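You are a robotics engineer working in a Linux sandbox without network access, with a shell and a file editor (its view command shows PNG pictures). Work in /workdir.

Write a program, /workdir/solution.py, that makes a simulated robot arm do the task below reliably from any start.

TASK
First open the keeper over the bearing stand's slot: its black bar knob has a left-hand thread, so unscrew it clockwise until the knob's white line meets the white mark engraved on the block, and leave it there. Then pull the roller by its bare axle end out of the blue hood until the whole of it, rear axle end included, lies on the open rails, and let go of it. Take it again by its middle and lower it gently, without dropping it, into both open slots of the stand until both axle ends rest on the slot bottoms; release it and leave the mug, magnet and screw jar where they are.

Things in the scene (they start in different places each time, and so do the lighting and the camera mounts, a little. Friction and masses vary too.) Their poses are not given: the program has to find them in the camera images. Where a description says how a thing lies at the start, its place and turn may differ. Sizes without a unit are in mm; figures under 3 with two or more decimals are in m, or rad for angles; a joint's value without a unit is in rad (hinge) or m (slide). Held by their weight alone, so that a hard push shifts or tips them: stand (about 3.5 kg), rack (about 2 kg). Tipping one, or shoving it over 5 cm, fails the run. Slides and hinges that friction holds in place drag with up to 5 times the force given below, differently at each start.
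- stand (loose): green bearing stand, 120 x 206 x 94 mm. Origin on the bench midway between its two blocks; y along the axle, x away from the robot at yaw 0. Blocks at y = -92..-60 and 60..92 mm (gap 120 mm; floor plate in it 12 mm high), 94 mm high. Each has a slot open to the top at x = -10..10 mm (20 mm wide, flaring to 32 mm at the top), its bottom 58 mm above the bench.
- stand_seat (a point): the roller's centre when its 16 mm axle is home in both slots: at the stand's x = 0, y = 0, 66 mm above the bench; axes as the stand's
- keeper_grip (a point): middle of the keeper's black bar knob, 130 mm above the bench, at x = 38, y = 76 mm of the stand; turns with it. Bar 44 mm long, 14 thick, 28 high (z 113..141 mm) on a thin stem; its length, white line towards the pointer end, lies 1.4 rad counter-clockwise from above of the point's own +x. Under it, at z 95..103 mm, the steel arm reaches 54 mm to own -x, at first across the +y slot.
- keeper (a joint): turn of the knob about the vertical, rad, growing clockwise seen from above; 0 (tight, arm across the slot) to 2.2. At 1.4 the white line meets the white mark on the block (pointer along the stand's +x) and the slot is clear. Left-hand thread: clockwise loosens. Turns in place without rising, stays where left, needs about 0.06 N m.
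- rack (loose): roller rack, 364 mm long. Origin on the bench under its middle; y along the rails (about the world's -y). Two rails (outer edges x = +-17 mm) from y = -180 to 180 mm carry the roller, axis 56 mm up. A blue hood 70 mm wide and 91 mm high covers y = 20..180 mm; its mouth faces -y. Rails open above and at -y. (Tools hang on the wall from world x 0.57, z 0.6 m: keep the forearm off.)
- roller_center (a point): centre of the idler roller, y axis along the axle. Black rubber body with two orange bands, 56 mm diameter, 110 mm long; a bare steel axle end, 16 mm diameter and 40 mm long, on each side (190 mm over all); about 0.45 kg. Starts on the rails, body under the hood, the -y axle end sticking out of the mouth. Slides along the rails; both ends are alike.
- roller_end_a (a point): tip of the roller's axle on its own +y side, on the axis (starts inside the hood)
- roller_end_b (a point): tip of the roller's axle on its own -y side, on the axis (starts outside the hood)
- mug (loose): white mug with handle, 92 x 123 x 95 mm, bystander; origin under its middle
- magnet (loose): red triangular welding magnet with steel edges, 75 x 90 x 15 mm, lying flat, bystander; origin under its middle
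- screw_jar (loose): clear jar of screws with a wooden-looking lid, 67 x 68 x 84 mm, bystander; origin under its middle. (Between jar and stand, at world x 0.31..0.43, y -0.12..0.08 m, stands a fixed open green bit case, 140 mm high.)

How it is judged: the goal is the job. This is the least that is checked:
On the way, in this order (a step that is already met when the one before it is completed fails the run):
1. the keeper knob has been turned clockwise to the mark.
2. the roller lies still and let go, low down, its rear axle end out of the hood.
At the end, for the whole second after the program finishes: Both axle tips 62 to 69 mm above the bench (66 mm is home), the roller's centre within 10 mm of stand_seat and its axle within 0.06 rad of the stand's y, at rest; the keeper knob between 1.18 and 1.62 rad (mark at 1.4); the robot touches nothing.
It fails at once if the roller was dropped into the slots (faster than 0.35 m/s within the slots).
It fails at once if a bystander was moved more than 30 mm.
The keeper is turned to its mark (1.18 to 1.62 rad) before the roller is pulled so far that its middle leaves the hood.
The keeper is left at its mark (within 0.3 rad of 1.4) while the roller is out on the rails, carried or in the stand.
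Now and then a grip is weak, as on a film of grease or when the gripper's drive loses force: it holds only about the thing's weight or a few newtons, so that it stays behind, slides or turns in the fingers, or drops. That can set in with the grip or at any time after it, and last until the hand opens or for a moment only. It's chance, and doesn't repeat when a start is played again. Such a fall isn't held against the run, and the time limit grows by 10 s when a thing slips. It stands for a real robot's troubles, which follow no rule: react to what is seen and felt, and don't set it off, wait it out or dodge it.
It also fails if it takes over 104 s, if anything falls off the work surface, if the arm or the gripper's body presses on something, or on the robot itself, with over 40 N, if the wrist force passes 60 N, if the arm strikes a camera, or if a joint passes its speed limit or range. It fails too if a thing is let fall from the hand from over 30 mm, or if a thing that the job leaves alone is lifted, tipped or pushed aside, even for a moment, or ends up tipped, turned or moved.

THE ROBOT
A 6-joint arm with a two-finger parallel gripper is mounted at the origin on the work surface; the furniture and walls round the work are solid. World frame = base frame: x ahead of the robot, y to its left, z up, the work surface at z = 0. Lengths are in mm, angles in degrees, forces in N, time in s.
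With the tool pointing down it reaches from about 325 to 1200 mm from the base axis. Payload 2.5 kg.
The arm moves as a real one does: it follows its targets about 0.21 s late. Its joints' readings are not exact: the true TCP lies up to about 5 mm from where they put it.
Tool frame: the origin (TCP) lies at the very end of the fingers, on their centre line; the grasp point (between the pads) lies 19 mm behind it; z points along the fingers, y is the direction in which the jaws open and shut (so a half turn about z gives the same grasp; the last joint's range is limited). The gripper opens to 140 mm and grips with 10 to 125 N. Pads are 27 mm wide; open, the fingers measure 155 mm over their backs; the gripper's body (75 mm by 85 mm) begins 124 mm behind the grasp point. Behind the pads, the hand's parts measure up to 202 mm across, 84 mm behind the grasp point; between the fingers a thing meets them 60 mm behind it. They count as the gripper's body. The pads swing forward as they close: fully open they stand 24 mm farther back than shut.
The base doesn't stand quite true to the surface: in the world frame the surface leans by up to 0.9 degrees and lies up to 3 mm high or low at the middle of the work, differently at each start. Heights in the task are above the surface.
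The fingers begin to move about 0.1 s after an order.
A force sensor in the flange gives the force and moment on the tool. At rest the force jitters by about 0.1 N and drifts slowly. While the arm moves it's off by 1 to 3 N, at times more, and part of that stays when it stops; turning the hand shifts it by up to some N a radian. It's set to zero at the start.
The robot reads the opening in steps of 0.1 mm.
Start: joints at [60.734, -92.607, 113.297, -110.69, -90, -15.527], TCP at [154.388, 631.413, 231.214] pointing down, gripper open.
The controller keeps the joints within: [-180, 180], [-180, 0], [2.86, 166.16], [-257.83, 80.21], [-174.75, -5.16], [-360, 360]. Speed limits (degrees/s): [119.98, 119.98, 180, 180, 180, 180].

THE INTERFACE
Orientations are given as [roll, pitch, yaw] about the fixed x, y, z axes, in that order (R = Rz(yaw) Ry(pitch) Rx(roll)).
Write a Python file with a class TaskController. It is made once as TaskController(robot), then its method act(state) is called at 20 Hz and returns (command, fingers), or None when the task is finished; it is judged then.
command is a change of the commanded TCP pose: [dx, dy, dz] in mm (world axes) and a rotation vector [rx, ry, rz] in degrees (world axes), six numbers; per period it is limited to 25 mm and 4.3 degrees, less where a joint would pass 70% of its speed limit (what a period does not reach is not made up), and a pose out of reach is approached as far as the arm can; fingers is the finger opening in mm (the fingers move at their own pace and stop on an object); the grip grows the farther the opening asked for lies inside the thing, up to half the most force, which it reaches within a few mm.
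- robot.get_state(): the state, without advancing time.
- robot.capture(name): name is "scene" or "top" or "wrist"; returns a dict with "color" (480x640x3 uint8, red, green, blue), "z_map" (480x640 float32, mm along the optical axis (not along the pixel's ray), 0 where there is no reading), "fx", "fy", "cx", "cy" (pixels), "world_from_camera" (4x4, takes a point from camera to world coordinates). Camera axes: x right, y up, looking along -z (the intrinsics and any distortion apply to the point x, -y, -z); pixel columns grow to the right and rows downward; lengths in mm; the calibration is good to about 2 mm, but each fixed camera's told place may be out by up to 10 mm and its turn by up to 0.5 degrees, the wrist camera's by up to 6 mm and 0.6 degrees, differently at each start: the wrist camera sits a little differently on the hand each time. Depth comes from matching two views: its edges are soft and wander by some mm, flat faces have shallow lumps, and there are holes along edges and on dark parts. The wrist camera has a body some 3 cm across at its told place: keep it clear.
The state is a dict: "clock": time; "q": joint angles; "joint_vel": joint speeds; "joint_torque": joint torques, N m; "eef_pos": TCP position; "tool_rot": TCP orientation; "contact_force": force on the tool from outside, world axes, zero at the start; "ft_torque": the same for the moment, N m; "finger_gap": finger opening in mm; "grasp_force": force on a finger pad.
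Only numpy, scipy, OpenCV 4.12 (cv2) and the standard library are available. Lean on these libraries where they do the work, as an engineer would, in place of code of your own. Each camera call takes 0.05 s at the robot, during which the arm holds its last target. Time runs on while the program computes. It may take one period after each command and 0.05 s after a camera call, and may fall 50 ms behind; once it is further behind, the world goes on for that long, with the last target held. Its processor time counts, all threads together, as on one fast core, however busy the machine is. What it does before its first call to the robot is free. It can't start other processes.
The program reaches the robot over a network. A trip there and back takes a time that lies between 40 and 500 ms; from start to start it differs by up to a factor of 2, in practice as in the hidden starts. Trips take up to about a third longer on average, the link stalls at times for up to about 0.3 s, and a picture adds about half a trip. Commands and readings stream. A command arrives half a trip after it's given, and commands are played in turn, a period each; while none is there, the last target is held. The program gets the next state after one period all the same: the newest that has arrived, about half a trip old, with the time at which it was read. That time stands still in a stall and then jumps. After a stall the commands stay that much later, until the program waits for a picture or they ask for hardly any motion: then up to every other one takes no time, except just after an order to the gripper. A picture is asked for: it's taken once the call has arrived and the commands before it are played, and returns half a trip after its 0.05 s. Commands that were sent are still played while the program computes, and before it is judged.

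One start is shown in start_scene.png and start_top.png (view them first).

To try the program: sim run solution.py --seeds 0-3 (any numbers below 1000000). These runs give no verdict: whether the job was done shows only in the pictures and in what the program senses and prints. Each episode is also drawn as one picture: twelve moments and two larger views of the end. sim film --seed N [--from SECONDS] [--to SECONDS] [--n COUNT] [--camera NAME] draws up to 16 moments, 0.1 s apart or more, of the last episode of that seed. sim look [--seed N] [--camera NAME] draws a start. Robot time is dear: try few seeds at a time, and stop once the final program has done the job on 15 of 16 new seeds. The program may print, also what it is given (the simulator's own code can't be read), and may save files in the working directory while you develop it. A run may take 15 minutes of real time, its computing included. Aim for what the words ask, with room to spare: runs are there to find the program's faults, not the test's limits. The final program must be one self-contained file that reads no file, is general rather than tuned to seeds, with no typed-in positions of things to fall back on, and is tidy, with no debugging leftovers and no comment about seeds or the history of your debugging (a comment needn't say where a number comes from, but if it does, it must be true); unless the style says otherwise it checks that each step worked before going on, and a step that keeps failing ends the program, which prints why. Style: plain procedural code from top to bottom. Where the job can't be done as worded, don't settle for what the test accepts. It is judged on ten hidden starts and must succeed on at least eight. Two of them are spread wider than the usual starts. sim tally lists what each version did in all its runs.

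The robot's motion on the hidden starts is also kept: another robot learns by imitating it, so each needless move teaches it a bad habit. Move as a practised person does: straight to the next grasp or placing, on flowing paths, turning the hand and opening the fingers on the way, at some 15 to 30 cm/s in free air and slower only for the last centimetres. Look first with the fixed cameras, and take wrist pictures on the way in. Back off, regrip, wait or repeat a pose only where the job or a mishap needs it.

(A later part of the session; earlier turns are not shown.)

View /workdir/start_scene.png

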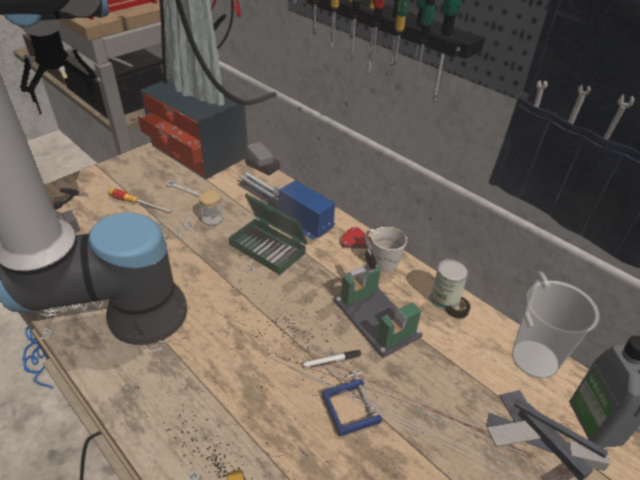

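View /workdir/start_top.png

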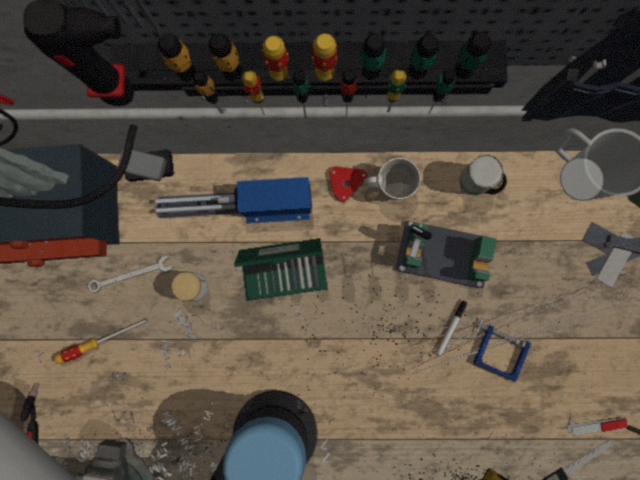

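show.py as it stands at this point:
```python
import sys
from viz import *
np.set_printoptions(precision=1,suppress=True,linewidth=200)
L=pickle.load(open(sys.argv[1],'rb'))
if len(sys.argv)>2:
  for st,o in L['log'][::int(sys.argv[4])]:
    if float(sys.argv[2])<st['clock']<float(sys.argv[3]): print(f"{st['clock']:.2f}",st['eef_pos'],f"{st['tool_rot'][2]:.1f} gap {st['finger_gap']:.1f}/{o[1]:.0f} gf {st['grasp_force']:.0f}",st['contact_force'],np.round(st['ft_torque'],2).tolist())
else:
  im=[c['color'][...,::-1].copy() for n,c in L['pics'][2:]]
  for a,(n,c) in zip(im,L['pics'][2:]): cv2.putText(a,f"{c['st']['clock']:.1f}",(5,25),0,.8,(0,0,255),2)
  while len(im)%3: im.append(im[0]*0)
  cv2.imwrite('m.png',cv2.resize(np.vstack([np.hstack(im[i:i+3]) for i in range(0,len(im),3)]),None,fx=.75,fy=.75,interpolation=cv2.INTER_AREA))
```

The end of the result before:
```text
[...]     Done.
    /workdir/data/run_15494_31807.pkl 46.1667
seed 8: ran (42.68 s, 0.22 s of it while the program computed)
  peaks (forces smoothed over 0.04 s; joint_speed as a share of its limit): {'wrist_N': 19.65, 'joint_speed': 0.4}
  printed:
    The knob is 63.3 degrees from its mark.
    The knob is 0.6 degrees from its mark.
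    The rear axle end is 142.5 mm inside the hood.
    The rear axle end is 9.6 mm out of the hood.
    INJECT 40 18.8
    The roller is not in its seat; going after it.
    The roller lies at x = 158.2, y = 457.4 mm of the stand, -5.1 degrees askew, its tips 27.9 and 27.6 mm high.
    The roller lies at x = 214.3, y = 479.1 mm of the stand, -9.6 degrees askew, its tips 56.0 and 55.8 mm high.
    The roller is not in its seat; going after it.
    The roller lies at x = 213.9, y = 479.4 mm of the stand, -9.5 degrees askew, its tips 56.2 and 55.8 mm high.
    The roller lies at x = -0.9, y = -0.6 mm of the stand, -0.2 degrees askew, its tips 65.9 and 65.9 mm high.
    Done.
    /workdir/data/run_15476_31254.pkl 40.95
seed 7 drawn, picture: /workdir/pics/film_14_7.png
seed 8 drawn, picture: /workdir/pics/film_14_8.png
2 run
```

```bash
cd /workdir; python3 show.py data/run_15494_31807.pkl 17.3 19.6 2; sim tally | tail -2; awk 'length>120{print FILENAME": "FNR}' solution.py; sed -n '1,45p;255,$p' solution.py
```

```text
17.39 [532.5 133.3  72.6] -89.3 gap 78.0/78 gf 0 [-3.9 -3.6  0.4] [-0.12, 0.05, -0.05]
17.49 [532.4 133.6  62. ] -89.3 gap 78.0/78 gf 0 [-3.7 -3.3 -1.9] [-0.11, 0.07, -0.05]
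17.60 [532.3 133.8  52.8] -89.3 gap 78.0/78 gf 0 [-3.9 -3.  -0. ] [-0.11, 0.06, -0.06]
17.71 [532.3 133.9  46. ] -89.3 gap 78.0/44 gf 0 [-3.3 -3.2 -0.4] [-0.12, 0.07, -0.04]
17.79 [532.2 134.   42.2] -89.3 gap 78.0/44 gf 0 [-3.6 -1.9 -0.6] [-0.11, 0.06, -0.06]
17.88 [532.2 134.1  40. ] -89.3 gap 78.0/44 gf 0 [-3.9 -2.6 -0.6] [-0.12, 0.07, -0.06]
18.01 [532.2 134.1  38.5] -89.3 gap 61.9/44 gf 0 [-3.7 -2.6  0.5] [-0.13, 0.07, -0.06]
18.10 [532.9 134.   38.6] -89.3 gap 53.6/44 gf 64 [-6.6 -2.4 13.1] [0.01, 1.08, -0.01]
18.21 [532.9 134.   38.6] -89.3 gap 53.6/44 gf 64 [-9.  -2.5 16.4] [-0.01, 1.81, -0.0]
18.28 [532.9 134.1  38.5] -89.3 gap 53.6/44 gf 64 [-4.8 -2.8  8.9] [-0.08, 0.44, -0.0]
18.39 [532.7 134.1  38.3] -89.3 gap 55.3/44 gf 14 [-0.8 -2.6  0.3] [-0.09, -1.0, -0.05]
18.50 [532.3 134.1  39.4] -89.3 gap 55.3/44 gf 13 [-1.9 -2.7 -1.6] [-0.11, -0.47, -0.05]
18.60 [532.2 134.1  44. ] -89.3 gap 55.3/44 gf 12 [-1.9 -2.9 -3.1] [-0.13, -0.48, -0.05]
18.70 [532.2 134.1  53.1] -89.3 gap 55.3/44 gf 10 [-2.5 -1.9 -2.4] [-0.1, -0.44, -0.05]
18.79 [532.5 134.1  64.8] -89.3 gap 54.6/44 gf 11 [-1.4 -2.1 -0. ] [-0.07, -0.64, -0.05]
18.90 [532.8 133.8  81. ] -89.3 gap 44.5/78 gf 0 [-4.3 -2.4  0.1] [-0.08, 0.03, -0.07]
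19.00 [532.  132.   96.4] -89.3 gap 44.0/78 gf 0 [-2.7 -2.2 -1.1] [-0.0, 0.05, -0.06]
19.11 [529.7 125.2 113.8] -89.3 gap 44.0/78 gf 0 [-1.6 -2.7  0.4] [-0.1, 0.07, -0.05]
19.20 [527.5 118.5 125.4] -89.3 gap 58.0/78 gf 0 [-2.8 -3.2  0.1] [-0.18, 0.1, -0.05]
19.30 [526.  114.6 131.4] -89.3 gap 77.7/78 gf 0 [-3.3 -3.1 -0. ] [-0.15, 0.08, -0.06]
19.39 [525.2 113.1 133.6] -89.3 gap 78.0/78 gf 0 [-3.4 -2.6 -0.2] [-0.11, 0.08, -0.07]
19.48 [524.8 112.5 134.5] -89.3 gap 78.0/78 gf 0 [-3.9 -2.6 -0.7] [-0.08, 0.07, -0.05]
19.58 [524.7 112.2 134.9] -89.3 gap 78.0/78 gf 0 [-3.4 -2.6 -0.5] [-0.07, 0.08, -0.06]
version 6, dev_drop.py: 2 runs, on seeds 7-8; peak wrist force 22 N, highest fall 126 mm, largest shift of a thing to be left alone 2 mm
The program as it stands hasn't run.
"""Open the keeper, pull the roller out of its hood and seat it in the bearing stand.

Units are mm, degrees, N and s. A hand pose is [x, y, z, yaw, pitch]: the fingers point down,
tipped by pitch about the direction of the jaws. A frame on the bench is [x, y, yaw].
Whatever takes time is a generator that yields one robot command per period.
"""
from collections import deque
from itertools import combinations
from types import SimpleNamespace

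import cv2
import numpy as np
from scipy.optimize import brute, least_squares
from scipy.spatial.transform import Rotation

# The things. Outlines are rectangles (x0, x1, y0, y1) in the thing's frame; heights are above the bench.
BLOCKS, BLOCK_TOP = [(-32, 62, -92, -60), (-32, 62, 60, 92)], 94
BLOCK_FACES = [(x0, x1, y0, y1) for _, _, y0, y1 in BLOCKS for x0, x1 in ((-32, -15), (15, 62))]
PLATE, PLATE_TOP = [(-32, 62, -55, 55)], 12
SEAT_HEIGHT = 66
KNOB_PLACE, KNOB_BAR, KNOB_TOP = (38, 76), [(-22, 22, -7, 7)], 141
KNOB_SHUT = 70                      # about the pointer's angle from the mark while the keeper is shut
HOOD, HOOD_TOP, HOOD_MOUTH = [(-35, 35, 20, 182)], 91, 20
RAIL_AXIS_HEIGHT, RAIL_END = 56, -180
BODY_RADIUS, AXLE_RADIUS = 28, 8
BAND_PLACE, BODY_HALF, ROLLER_HALF = 42, 55, 95     # along the axle, from the roller's centre
KNOB_WIDTH, AXLE_WIDTH, BODY_WIDTH = 14, 2 * AXLE_RADIUS, 2 * BODY_RADIUS

# The robot.
PERIOD = 0.05
OPEN_PAD_CORNERS = np.array([[13.5, -70, -24], [13.5, 70, -24]])    # tool frame, camera side
FAST, BRISK, SLOW, GENTLE, CREEP = 280, 160, 70, 30, 2.5            # mm/s
TURN_SPEED = 72                     # degrees/s
BLEND = np.hanning(11)[1:-1] / 5    # smoothing window for paths; sums to 1
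SQUEEZE, CLEARANCE = 12, 22         # finger opening inside and outside a thing's width
BODY_DEPTH = 26                     # fingertips below the roller's axis
CRUISE = 182                        # fingertip height that clears the knob and the bit case
CRUISE_MAX_X = 505                  # keeps the wrist off the tools on the wall at that height
WALL_MAX_X = 570                    # keeps the open hand off the wall itself
NEAREST_REACH, SWING_RADIUS = 325, 420
TRIES = 4


class Failure(Exception):
    """A step that cannot be completed."""
    return fit_outline(view, "knob", KNOB_BAR, KNOB_TOP, np.r_[centre, np.degrees(np.arctan2(y, x))], 3)


def roller_coordinates(centre, axis, points):
    """The points' places along the axis and their distances from it."""
    along = (points - centre) @ axis
    return along, np.linalg.norm(points - centre - np.outer(along, axis), axis=1)


def fit_roller(view, bands, rubber):
    """Fit the roller to the points of two bands and to dark points. None if they don't make one."""
    first, second = (np.median(band, axis=0) for band in bands)
    axis = (first - second) / np.linalg.norm(first - second)
    sideways = np.cross(axis, view.eye - first)
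    sideways /= np.linalg.norm(sideways)
    outward = np.cross(sideways, axis)
    centre = (first + second) / 2 - 0.85 * BODY_RADIUS * outward
    along, radius = roller_coordinates(centre, axis, rubber)
    body = rubber[(abs(along) < BODY_HALF - 6) & (abs(radius - BODY_RADIUS) < 12) & ((rubber - centre) @ outward > 10)]
    stripes = np.vstack(bands)
    if len(body) < 2 * len(stripes):
        return None
    body, stripes = body[::1 + len(body) // 1000], stripes[::1 + len(stripes) // 200]

    def placed(change):
        tipped = axis + (change[3] * sideways + change[4] * outward) / BAND_PLACE
        return centre + change[:3], tipped / np.linalg.norm(tipped)

    def misfit(change):
        return np.r_[roller_coordinates(*placed(change), body)[1] - BODY_RADIUS,
                     (abs(roller_coordinates(*placed(change), stripes)[0]) - BAND_PLACE) / 2]

    fit = least_squares(misfit, np.zeros(5), loss="soft_l1", ftol=1e-4, max_nfev=20)
    centre, axis = placed(fit.x)
    error = np.mean(abs(fit.fun))
    return SimpleNamespace(centre=centre, axis=axis, error=error, view=view) if error < 3 else None


def find_roller(view):
    """The roller, known by its two orange bands on black; None if it is not in view."""
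    hsv = cv2.cvtColor(view.colour, cv2.COLOR_RGB2HSV)
    raised = (view.height > 20) & (view.height < 260)
    background = cv2.morphologyEx(cv2.blur(hsv[..., 2], (3, 3)), cv2.MORPH_OPEN, np.ones((17, 17), np.uint8))
    orange = (cv2.inRange(hsv, (6, 150, 45), (24, 255, 255)) > 0) & (background < 0.5 * hsv[..., 2]) & raised
    rubber = view.points[raised & (hsv[..., 2] < 80)]
    bands = [view.points[blob & orange] for blob in blobs(grow(orange, 1), 35)[:16]]
    middles = [np.median(band, axis=0) for band in bands]
    fits = [fit_roller(view, (bands[i], bands[j]), rubber) for i, j in combinations(range(len(bands)), 2)
            if abs(np.linalg.norm(middles[i] - middles[j]) - 2 * BAND_PLACE) < 10]
    return min(filter(None, fits), key=lambda roller: roller.error, default=None)


# ---------------------------------------------------------------- moving

def step(arm, pose):
    """Send one period's command, to the given pose."""
    rotation = (hand_rotation(pose) * hand_rotation(arm.pose).inv()).as_rotvec(degrees=True)
    command = np.r_[pose[:3] - arm.pose[:3], rotation]
    arm.pose = pose
    arm.state = yield command, arm.fingers
    arm.vertical_forces.append(arm.state["contact_force"][2])


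def wait(arm, seconds, until=lambda: False):
    for _ in range(round(seconds / PERIOD)):
        if until():
            return
        yield from step(arm, arm.pose)


def leg(point, yaw, speed, fingers=None, pitch=0):
    """One stretch of a path; a finger opening, if given, is ordered as the stretch begins."""
    return SimpleNamespace(pose=np.r_[point, yaw, pitch], speed=speed, fingers=fingers)


def move(arm, *legs, stop=lambda: False):
    """Run through the legs with rounded corners and soft ends. False if stop() cut the move short."""
    poses = np.array([arm.pose] + [part.pose for part in legs])
    durations = [max(np.linalg.norm(change[:3]) / part.speed, np.linalg.norm(change[3:]) / TURN_SPEED, 0.01)
                 for change, part in zip(np.diff(poses, axis=0), legs)]
    knots = np.cumsum([0] + durations)
    ticks = np.arange(2 - len(BLEND), np.ceil(knots[-1] / PERIOD) + len(BLEND)) * PERIOD
    path = np.transpose([np.convolve(np.interp(ticks, knots, column), BLEND, "valid") for column in poses.T])
    for time, pose in zip(ticks[len(BLEND) // 2:], path):
        if stop():
            return False
        for start, part in zip(knots, legs):
            if part.fingers is not None and max(time, 0) >= start:
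                arm.fingers = part.fingers
        yield from step(arm, pose)
    return True


def settle(arm):
    """Let the arm catch up with its target."""
    def arrived():
        angle = (measured_rotation(arm.state) * hand_rotation(arm.pose).inv()).magnitude()
        return np.linalg.norm(arm.state["eef_pos"] - arm.pose[:3]) < 2 and np.degrees(angle) < 2

    yield from wait(arm, 1, arrived)


def holding(arm, width):
    """Whether the fingers stand as they do on a thing of this width; the pads give by a few mm."""
    return -7 < arm.state["finger_gap"] - width < 3


def firm(arm, width, force=25):
    return holding(arm, width) and arm.state["grasp_force"] > force


def grip(arm, width):
    """Close on a thing of the given width. True if it is then between the pads."""
    arm.fingers = width - SQUEEZE
    yield from wait(arm, 1.2, lambda: firm(arm, width, 40))
    return holding(arm, width)


def release(arm, width):
    width = max(width, arm.state["finger_gap"])
    arm.fingers = width + CLEARANCE
    yield from wait(arm, 1.5, lambda: arm.state["finger_gap"] > width + 2)


def cruise_point(xy):
    return np.array([min(xy[0], CRUISE_MAX_X), xy[1], CRUISE])


def swing_point(start, end):
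    """The middle of a long move, pushed out to keep away from the robot's base."""
    middle = (start + end) / 2
    middle[:2] *= max(1, SWING_RADIUS / np.linalg.norm(middle[:2]))
    return middle


def straight_up(arm, z):
    return leg(np.r_[arm.pose[:2], max(z, arm.pose[2])], arm.pose[3], BRISK, pitch=arm.pose[4])


# ---------------------------------------------------------------- the job

def open_keeper(arm, stand):
    """Turn the knob clockwise to its mark. Returns the stand's frame as seen from close by."""
    hover, yaw = np.r_[to_world(stand, KNOB_PLACE), KNOB_TOP + 36], stand[2] + KNOB_SHUT - 180
    yield from move(arm, leg(swing_point(arm.pose[:3], hover), (arm.pose[3] + yaw) / 2, FAST, 80),
                    leg(hover, yaw, FAST))
    for attempt in range(TRIES + 1):
        view = look(arm, "wrist")
        stand = fit_outline(view, "stand", BLOCK_FACES, BLOCK_TOP, stand, 10 if attempt else 32)
        knob = find_knob(view, stand)
        to_go = nearest_half_turn(knob[2] - stand[2], 20)
        print(f"The knob is {to_go:.1f} degrees from its mark.")
        if abs(to_go) < 6:
            return stand
        if attempt == TRIES:
            raise Failure("the knob does not turn to its mark")

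        at_mark = stand[2] - 180
        grasp = above(view.bench, knob[:2], KNOB_TOP - 24)
        entry = np.r_[knob[:2], min(arm.pose[2], grasp[2] + 32)]
        yield from move(arm, leg(entry, at_mark + to_go, BRISK),
                        leg(grasp, at_mark + to_go, SLOW, KNOB_WIDTH + 1.5 * CLEARANCE))
        if (yield from grip(arm, KNOB_WIDTH)):
            yield from move(arm, leg(grasp, at_mark, SLOW), stop=lambda: not holding(arm, KNOB_WIDTH))
            yield from settle(arm)
        yield from release(arm, KNOB_WIDTH)


def pull_out_roller(arm, rack):
    """Draw the roller onto the open rails and let go. Returns it, seen from above its middle."""
    yaw = rack[2] + 90
    yield from move(arm, straight_up(arm, CRUISE), leg(cruise_point(to_world(rack, (0, 70))), yaw, FAST),
                    leg(np.r_[rack[:2], HOOD_TOP + 34], yaw, FAST))
    for attempt in range(TRIES + 1):
        view = look(arm, "wrist")
        rack = fit_outline(view, "hood", HOOD, HOOD_TOP, rack, 32, keep_yaw=attempt > 0)
        roller = find_roller(view) if attempt else None
        tip = to_frame(rack, roller.centre[:2])[1] - ROLLER_HALF if roller else find_axle_tip(view, rack)
        clear = HOOD_MOUTH - tip - 2 * ROLLER_HALF
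        print(f"The rear axle end is {abs(clear):.1f} mm {'out of' if clear > 0 else 'inside'} the hood.")
        if roller and clear > 5:
            return roller
        if attempt == TRIES:
            raise Failure("the roller does not come out of the hood")

        def on_rails(y, height):
            return above(view.bench, to_world(rack, (0, y)), height)

        yaw, low = rack[2] + 90, RAIL_AXIS_HEIGHT - 14
        hold = min(tip + 18, HOOD_MOUTH - 20)
        yield from move(arm, leg(on_rails(hold, HOOD_TOP + 10), yaw, BRISK, AXLE_WIDTH + CLEARANCE),
                        leg(on_rails(hold, low + 25), yaw, BRISK), leg(on_rails(hold, low), yaw, SLOW))
        pulled = yield from grip(arm, AXLE_WIDTH)
        if pulled:
            pulled = yield from move(arm, leg(on_rails(hold + RAIL_END - tip, low), yaw, BRISK),
                                     stop=lambda: not firm(arm, AXLE_WIDTH))
            yield from settle(arm)
        yield from release(arm, AXLE_WIDTH)

        # On to the roller's middle or, after a slip, back to the axle end left behind.
        here = to_frame(rack, arm.pose[:2])[1]
        target = RAIL_END + ROLLER_HALF if pulled else min(here + 50, hold)
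        yield from move(arm, leg(on_rails(here, HOOD_TOP + (0 if pulled else 20)), yaw, BRISK),
                        leg(on_rails(target, HOOD_TOP + 20), yaw, BRISK, BODY_WIDTH + CLEARANCE if pulled else None))


def surroundings(roller):
    """What was seen below the hand, measured from the roller's centre: along it, across it and down."""
    points = roller.view.points[::2, ::2]
    points = points[points[..., 2] < roller.view.hand[2, 3] - 10]
    return hand_rotation(np.r_[roller.centre, hand_angles(roller.axis)]).inv().apply(points - roller.centre).T


def free_depth(roller):
    """How far below the axis the fingertips can go on either side of the roller's middle."""
    along, across, down = surroundings(roller)
    beside = (abs(along) < 16) & (abs(abs(across) - 43) < 6)
    return min(BODY_DEPTH, np.percentile(down[beside], 15) - 3) if beside.sum() > 40 else BODY_DEPTH


def take_roller(arm, roller, place, depth, width):
    """Come down on the roller and grip it at a place along its axis, the fingertips depth below it."""
    yaw, pitch = hand_angles(roller.axis)
    hand = hand_rotation(np.r_[roller.centre, yaw, pitch])
    entry, near, grasp = roller.centre + hand.apply([(place, 0, z) for z in (-BODY_RADIUS - 10, depth - 25, depth)])
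    yield from move(arm, leg(entry, yaw, BRISK, width + CLEARANCE, pitch),
                    leg(near, yaw, BRISK, pitch=pitch), leg(grasp, yaw, SLOW, pitch=pitch))
    arm.unloaded = np.mean(arm.vertical_forces)
    return (yield from grip(arm, width))


def set_down(arm, home, yaw, pitch, width):
    """Lower the hand towards home until the roller's weight is borne, or the roller is lost."""
    def lost_or_borne(margin):
        return not holding(arm, width) or arm.state["contact_force"][2] > arm.unloaded + margin

    drop = max(arm.pose[2] - home[2], 2)
    legs = [leg(home + (0, 0, height), yaw, speed, pitch=pitch)
            for height, speed in ((0.85 * drop, SLOW), (min(10, drop / 2), SLOW), (0.3, GENTLE))]
    if (yield from move(arm, *legs, stop=lambda: lost_or_borne(4))):
        yield from move(arm, leg(home - (0, 0, 5), yaw, CREEP, pitch=pitch), stop=lambda: lost_or_borne(0))
    # The target runs ahead of the arm: bring it back so that the arm does not go on pressing.
    yield from step(arm, np.r_[arm.pose[:2], min(arm.state["eef_pos"][2], arm.pose[2] + 15), arm.pose[3:]])


def lay_back_on_rails(arm, roller, on_rails):
    """Lift a hemmed-in roller by its freer axle end and put it where it lay on the rails."""
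    along, across, down = surroundings(roller)
    reach, depth = ROLLER_HALF - 20, 12
    in_the_way = (abs(across) > 14) & (abs(across) < np.where(down < -40, 75, 30)) & (down < depth)
    blocked, place = min((np.sum(in_the_way & (abs(along - end) < 15)), end) for end in (-reach, reach))
    if blocked > 60:
        raise Failure("the roller lies where the fingers cannot get round it")
    end = roller.centre + hand_rotation(np.r_[roller.centre, hand_angles(roller.axis)]).apply((place, 0, 0))
    yield from move(arm, leg(np.r_[end[:2], arm.pose[2]], arm.pose[3], BRISK, AXLE_WIDTH + CLEARANCE))
    if not (yield from take_roller(arm, roller, place, depth, AXLE_WIDTH)):
        return
    yaw, pitch = hand_angles(on_rails.axis)
    home = on_rails.centre + hand_rotation(np.r_[on_rails.centre, yaw, pitch]).apply((place, 0, depth))
    high = HOOD_TOP + 50
    if (yield from move(arm, straight_up(arm, high), leg(np.r_[home[:2], high], yaw, BRISK, pitch=pitch),
                        stop=lambda: not holding(arm, AXLE_WIDTH))):
        yield from set_down(arm, home, yaw, pitch, AXLE_WIDTH)


def carry_roller(arm, stand, from_rails):
    """Lift the roller, carry it over the knob and down to just above the stand's blocks."""
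    yaw, over = stand[2] - 90, np.r_[stand[:2], CRUISE]
    way = over[:2] - arm.pose[:2]
    legs = [straight_up(arm, CRUISE)]
    if from_rails:
        onward = cruise_point(arm.pose[:2] + 80 * way / np.linalg.norm(way))
        legs = [straight_up(arm, arm.pose[2] + 80), leg(onward, arm.pose[3], FAST)]
    elif np.linalg.norm(way) > 200:
        legs.append(leg(swing_point(legs[0].pose[:3], over), (arm.pose[3] + yaw) / 2, FAST))
    legs += [leg(over, yaw, FAST), leg(np.r_[stand[:2], BLOCK_TOP + 18], yaw, BRISK)]
    return (yield from move(arm, *legs, stop=lambda: not holding(arm, BODY_WIDTH)))


def lower_roller(arm, stand):
    """Line the roller up with the slots as it lies in the hand, and lower it until they bear it."""
    for _ in range(TRIES):
        view = look(arm, "wrist")
        roller = find_roller(view)
        if not holding(arm, BODY_WIDTH):
            return
        if not roller:
            continue
        in_hand = (roller.centre - view.hand[:3, 3]) @ view.hand[:3, :3]
        stand = fit_outline(view, "stand", BLOCK_FACES, BLOCK_TOP, stand, 8, keep_yaw=True)
        seat = above(view.bench, stand[:2], SEAT_HEIGHT)
        if roller.centre[2] < seat[2] + 1.5:
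            return
        slots = above(view.bench, to_world(stand, (0, 1)), SEAT_HEIGHT) - seat
        yaw, pitch = hand_angles(view.hand[:3, 0]) + hand_angles(slots) - hand_angles(roller.axis)
        if abs(pitch) > 25:
            raise Failure("the roller has turned too far in the fingers")
        home = seat - hand_rotation(np.r_[seat, yaw, pitch]).apply(in_hand)
        yield from set_down(arm, home, yaw, pitch, BODY_WIDTH)
        if not holding(arm, BODY_WIDTH) or abs(arm.pose[2] - home[2]) < 3:
            return
        print("The roller did not come to rest at the slot bottoms; looking again.")
        yield from move(arm, straight_up(arm, arm.pose[2] + 10))
    raise Failure("the roller cannot be lined up and lowered into the slots")


def is_seated(roller, stand):
    x, y = to_frame(stand, roller.centre[:2])
    tips = [roller.centre + side * ROLLER_HALF * roller.axis for side in (-1, 1)]
    heights = np.array([tip[2] - above(roller.view.bench, tip[:2], 0)[2] for tip in tips])
    skew = hand_angles(roller.axis)[0] + 90 - stand[2]
    print(f"The roller lies at x = {x:.1f}, y = {y:.1f} mm of the stand, {skew:.1f} degrees askew, "
          f"its tips {heights[0]:.1f} and {heights[1]:.1f} mm high.")
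    return np.hypot(x, y) < 8 and abs(skew) < 3 and max(abs(heights - SEAT_HEIGHT)) < 4


def track_down_roller(arm, roller, lookouts):
    """Get the hand over a roller that has got away, and see it at rest from there.

    While the arm hides it from the fixed cameras, the hand goes to the farther of the lookouts.
    """
    for _ in range(2 * TRIES):
        roller = roller or find_roller(look(arm, "top")) or find_roller(look(arm, "scene"))
        if not roller:
            aside = max(lookouts, key=lambda xy: np.linalg.norm(xy - arm.pose[:2]))
            yield from move(arm, straight_up(arm, CRUISE), leg(cruise_point(aside), arm.pose[3], FAST))
            roller = find_roller(look(arm, "wrist"))
            continue
        if np.linalg.norm(roller.centre[:2]) < NEAREST_REACH or roller.centre[0] > WALL_MAX_X:
            raise Failure("the roller has rolled out of reach")
        hover, yaw = np.r_[roller.centre[:2], max(KNOB_TOP + 20, roller.centre[2] + 50)], hand_angles(roller.axis)[0]
        if np.linalg.norm(hover[:2] - arm.pose[:2]) > 35 or abs(yaw - arm.pose[3]) > 15:
            yield from move(arm, straight_up(arm, hover[2]), leg(hover, yaw, FAST))
        before, roller = roller, find_roller(look(arm, "wrist"))
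        if roller and np.linalg.norm(roller.centre - before.centre) < 3:
            return roller
    raise Failure("the roller cannot be found at rest")


def seat_roller(arm, roller, stand):
    """Take the roller from the rails to the slots, picking it up again if it gets away."""
    on_rails = roller
    for _ in range(TRIES + 1):
        from_rails = np.linalg.norm(roller.centre - on_rails.centre) < 15
        depth = BODY_DEPTH if from_rails else free_depth(roller)
        if abs(hand_angles(roller.axis)[1]) > 35:
            raise Failure("the roller stands too steeply to be picked up")
        if depth < 8:
            yield from lay_back_on_rails(arm, roller, on_rails)
            yield from release(arm, AXLE_WIDTH)
        else:
            taken = yield from take_roller(arm, roller, 0, depth, BODY_WIDTH)
            if taken and (yield from carry_roller(arm, stand, from_rails)):
                yield from lower_roller(arm, stand)
            yield from release(arm, BODY_WIDTH)
        yield from move(arm, straight_up(arm, BLOCK_TOP + 30))
        roller = find_roller(look(arm, "wrist"))
        if roller and is_seated(roller, stand):
            return
        print("The roller is not in its seat; going after it.")
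        roller = yield from track_down_roller(arm, roller, (on_rails.centre[:2], stand[:2]))
        if is_seated(roller, stand):
            return
    raise Failure("the roller keeps getting away")


def do_job(robot, state):
    correction, hand_in_camera = calibrate_wrist_camera(robot, state)
    arm = SimpleNamespace(robot=robot, state=state, camera_correction=correction, hand_in_camera=hand_in_camera,
                          pose=np.r_[state["eef_pos"], state["tool_rot"][2], 0], fingers=state["finger_gap"],
                          vertical_forces=deque(maxlen=10), unloaded=0)
    view = look(arm, "top")
    rough_stand, rack = find_stand(view), find_rack(view)
    stand = yield from open_keeper(arm, rough_stand)
    rack[:2] += (stand - rough_stand)[:2]       # the top camera's error is much the same at both
    roller = yield from pull_out_roller(arm, rack)
    yield from seat_roller(arm, roller, stand)
    print("Done.")


class TaskController:
    def __init__(self, robot):
        cv2.setNumThreads(1)
        self.robot, self.job = robot, None

    def act(self, state):
        try:
            if self.job is None:
                self.job = do_job(self.robot, state)
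                return next(self.job)
            return self.job.send(state)
        except StopIteration:
            return None
        except Failure as reason:
            print(f"Stopped: {reason}.")
            return None
```

```bash
cd /workdir; python3 - <<'E'
s=open('solution.py').read()
def rep(a,b):
    global s
    assert s.count(a)==1,(s.count(a),a); s=s.replace(a,b)
rep('''back to the axle end left behind.
        here = to_frame(rack, arm.pose[:2])[1]
        target = RAIL_END + ROLLER_HALF if pulled else min(here + 50, hold)''','''back to where the axle end and the hood are in view.
        here, middle = to_frame(rack, arm.pose[:2])[1], RAIL_END + ROLLER_HALF
        target = middle if pulled else max(middle, min(here + 50, hold))''')
rep('''def release(arm, width):
''','''def release(arm, width):
    """Open the fingers until they are off a thing of the given width."""
''')
open('solution.py','w').write(s)
E
sim run solution.py --seeds 100-105
```

```text
seed 100: ran (26.52 s, 0.12 s of it while the program computed)
  peaks (forces smoothed over 0.04 s; joint_speed as a share of its limit): {'wrist_N': 25.13, 'joint_speed': 0.4}
  printed:
    The knob is 65.2 degrees from its mark.
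    The knob is 0.0 degrees from its mark.
    The rear axle end is 148.1 mm inside the hood.
    The rear axle end is 8.7 mm out of the hood.
    The roller lies at x = -0.2, y = -1.1 mm of the stand, 0.3 degrees askew, its tips 65.8 and 65.5 mm high.
    Done.
seed 101: ran (27.17 s, 0.15 s of it while the program computed)
  peaks (forces smoothed over 0.04 s; joint_speed as a share of its limit): {'wrist_N': 20.66, 'joint_speed': 0.4}
  printed:
    The knob is 73.4 degrees from its mark.
    The knob is 0.8 degrees from its mark.
    The rear axle end is 146.7 mm inside the hood.
    The rear axle end is 9.6 mm out of the hood.
    The roller lies at x = -0.2, y = -0.6 mm of the stand, -0.0 degrees askew, its tips 65.5 and 65.4 mm high.
    Done.
seed 102: ran (27.24 s, 0.12 s of it while the program computed)
  peaks (forces smoothed over 0.04 s; joint_speed as a share of its limit): {'wrist_N': 18.02, 'joint_speed': 0.39}
  printed:
    The knob is 66.8 degrees from its mark.
    The knob is 2.3 degrees from its mark.
    The rear axle end is 137.3 mm inside the hood.
    The rear axle end is 8.7 mm out of the hood.
    The roller lies at x = -0.7, y = -1.9 mm of the stand, -0.3 degrees askew, its tips 65.3 and 65.4 mm high.
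    Done.
seed 103: ran (31.75 s, 0.13 s of it while the program computed)
  peaks (forces smoothed over 0.04 s; joint_speed as a share of its limit): {'wrist_N': 17.91, 'joint_speed': 0.4}
  printed:
    The knob is 77.4 degrees from its mark.
    The knob is 0.7 degrees from its mark.
    The rear axle end is 137.3 mm inside the hood.
    The rear axle end is 138.2 mm inside the hood.
    The rear axle end is 10.7 mm out of the hood.
    The roller lies at x = -0.6, y = -0.6 mm of the stand, -0.3 degrees askew, its tips 65.5 and 65.8 mm high.
    Done.
seed 104: ran (27.16 s, 0.12 s of it while the program computed)
  peaks (forces smoothed over 0.04 s; joint_speed as a share of its limit): {'wrist_N': 16.61, 'joint_speed': 0.4}
  printed:
    The knob is 74.2 degrees from its mark.
    The knob is 1.0 degrees from its mark.
    The rear axle end is 137.2 mm inside the hood.
    The rear axle end is 10.1 mm out of the hood.
    The roller lies at x = -0.7, y = -1.7 mm of the stand, 0.0 degrees askew, its tips 65.7 and 65.7 mm high.
    Done.
seed 105: ran (27.58 s, 0.21 s of it while the program computed)
  peaks (forces smoothed over 0.04 s; joint_speed as a share of its limit): {'wrist_N': 20.08, 'joint_speed': 0.4}
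  printed:
    The knob is 74.6 degrees from its mark.
    The knob is 0.6 degrees from its mark.
    The rear axle end is 143.5 mm inside the hood.
    The rear axle end is 9.4 mm out of the hood.
    The roller lies at x = 0.2, y = -1.4 mm of the stand, 0.0 degrees askew, its tips 65.5 and 65.6 mm high.
    Done.
seed 100 drawn, picture: /workdir/pics/film_20_100.png
seed 101 drawn, picture: /workdir/pics/film_20_101.png
seed 102 drawn, picture: /workdir/pics/film_20_102.png
seed 103 drawn, picture: /workdir/pics/film_20_103.png
seed 104 drawn, picture: /workdir/pics/film_20_104.png
seed 105 drawn, picture: /workdir/pics/film_20_105.png
6 run
```

View /workdir/pics/film_20_103.png

```bash
cd /workdir; sim film --seed 103 --from 11.5 --to 18 --n 12 --camera wrist; sim run solution.py --seeds 106-110
```

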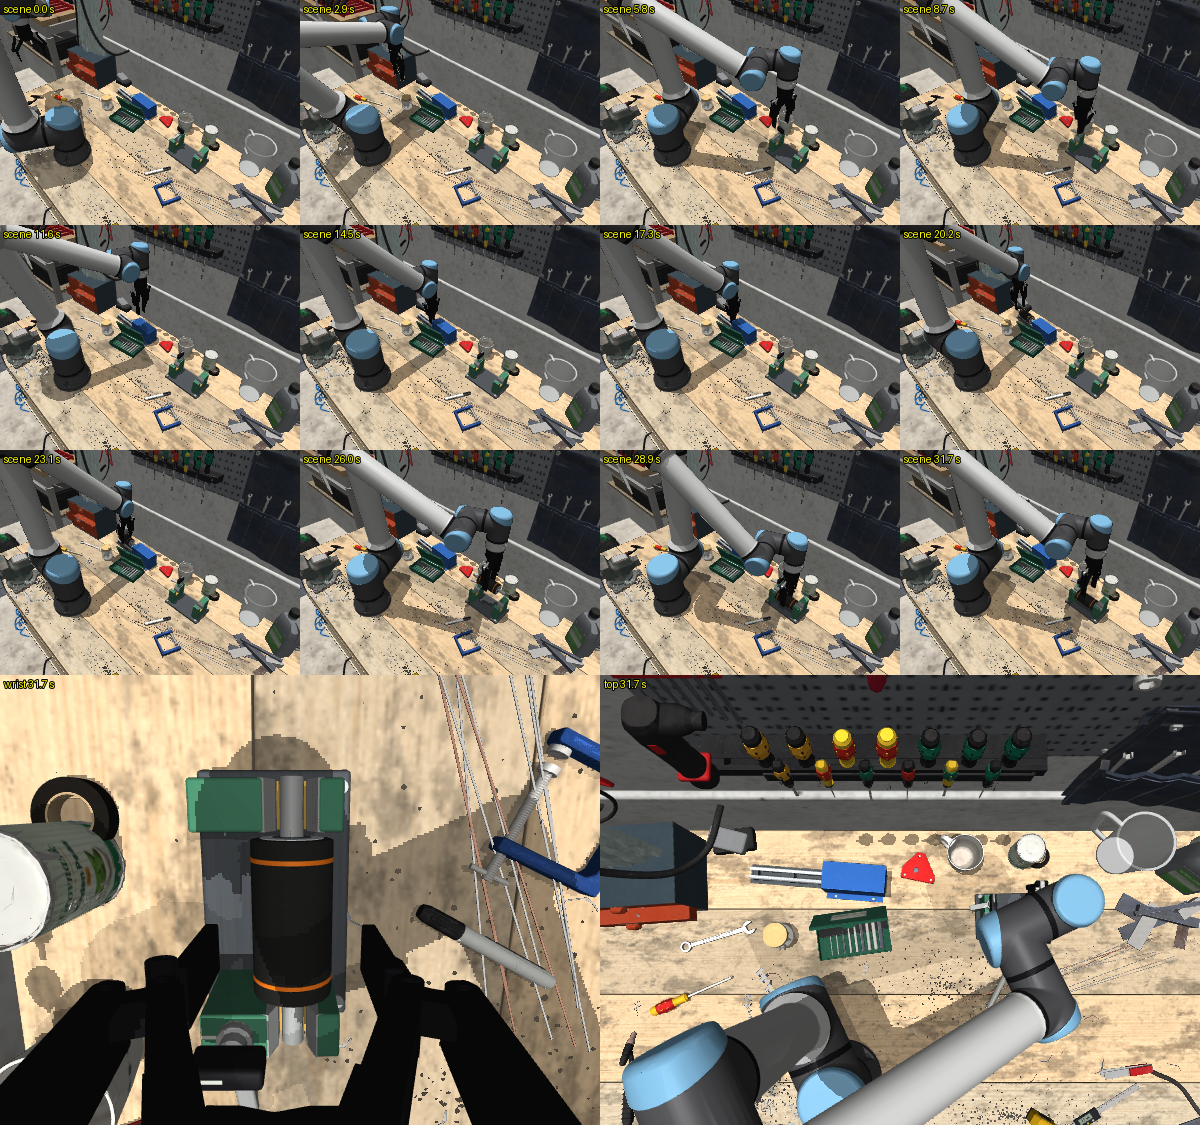

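```text
picture: /workdir/pics/part_0_103.png
seed 106: ran (26.63 s, 0.13 s of it while the program computed)
  peaks (forces smoothed over 0.04 s; joint_speed as a share of its limit): {'wrist_N': 19.96, 'joint_speed': 0.4}
  printed:
    The knob is 66.5 degrees from its mark.
    The knob is -0.5 degrees from its mark.
    The rear axle end is 146.1 mm inside the hood.
    The rear axle end is 9.1 mm out of the hood.
    The roller lies at x = 0.6, y = -1.5 mm of the stand, 0.1 degrees askew, its tips 65.7 and 65.3 mm high.
    Done.
seed 107: ran (27.93 s, 0.13 s of it while the program computed)
  peaks (forces smoothed over 0.04 s; joint_speed as a share of its limit): {'wrist_N': 22.35, 'joint_speed': 0.4}
  printed:
    The knob is 75.3 degrees from its mark.
    The knob is -0.7 degrees from its mark.
    The rear axle end is 145.0 mm inside the hood.
    The rear axle end is 9.1 mm out of the hood.
    The roller lies at x = 1.1, y = -1.6 mm of the stand, 0.0 degrees askew, its tips 65.7 and 65.5 mm high.
    Done.
seed 108: ran (27.17 s, 0.13 s of it while the program computed)
  peaks (forces smoothed over 0.04 s; joint_speed as a share of its limit): {'wrist_N': 24.86, 'joint_speed': 0.4}
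  printed:
    The knob is 65.3 degrees from its mark.
    The knob is 2.0 degrees from its mark.
    The rear axle end is 145.7 mm inside the hood.
    The rear axle end is 9.6 mm out of the hood.
    The roller lies at x = 0.3, y = -1.3 mm of the stand, -0.1 degrees askew, its tips 65.4 and 65.5 mm high.
    Done.
seed 109: ran (26.91 s, 0.12 s of it while the program computed)
  peaks (forces smoothed over 0.04 s; joint_speed as a share of its limit): {'wrist_N': 14.69, 'joint_speed': 0.4}
  printed:
    The knob is 68.5 degrees from its mark.
    The knob is 0.0 degrees from its mark.
    The rear axle end is 149.0 mm inside the hood.
    The rear axle end is 9.5 mm out of the hood.
    The roller lies at x = -0.4, y = -1.9 mm of the stand, 0.3 degrees askew, its tips 65.5 and 65.6 mm high.
    Done.
seed 110: stopped at 10.56 s: the arm or the gripper's body pressed on something with over 40 N (arm wrist2 on hung_tools_b_c12) (10.56 s, 0.17 s of it while the program computed)
  peaks (forces smoothed over 0.04 s; joint_speed as a share of its limit): {'wrist_N': 18.92, 'joint_speed': 0.41}
  printed:
    The knob is 73.5 degrees from its mark.
    The knob is 0.3 degrees from its mark.
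seed 106 drawn, picture: /workdir/pics/film_25_106.png
seed 107 drawn, picture: /workdir/pics/film_25_107.png
seed 108 drawn, picture: /workdir/pics/film_25_108.png
seed 109 drawn, picture: /workdir/pics/film_25_109.png
seed 110 drawn, picture: /workdir/pics/film_25_110.png
5 run
```

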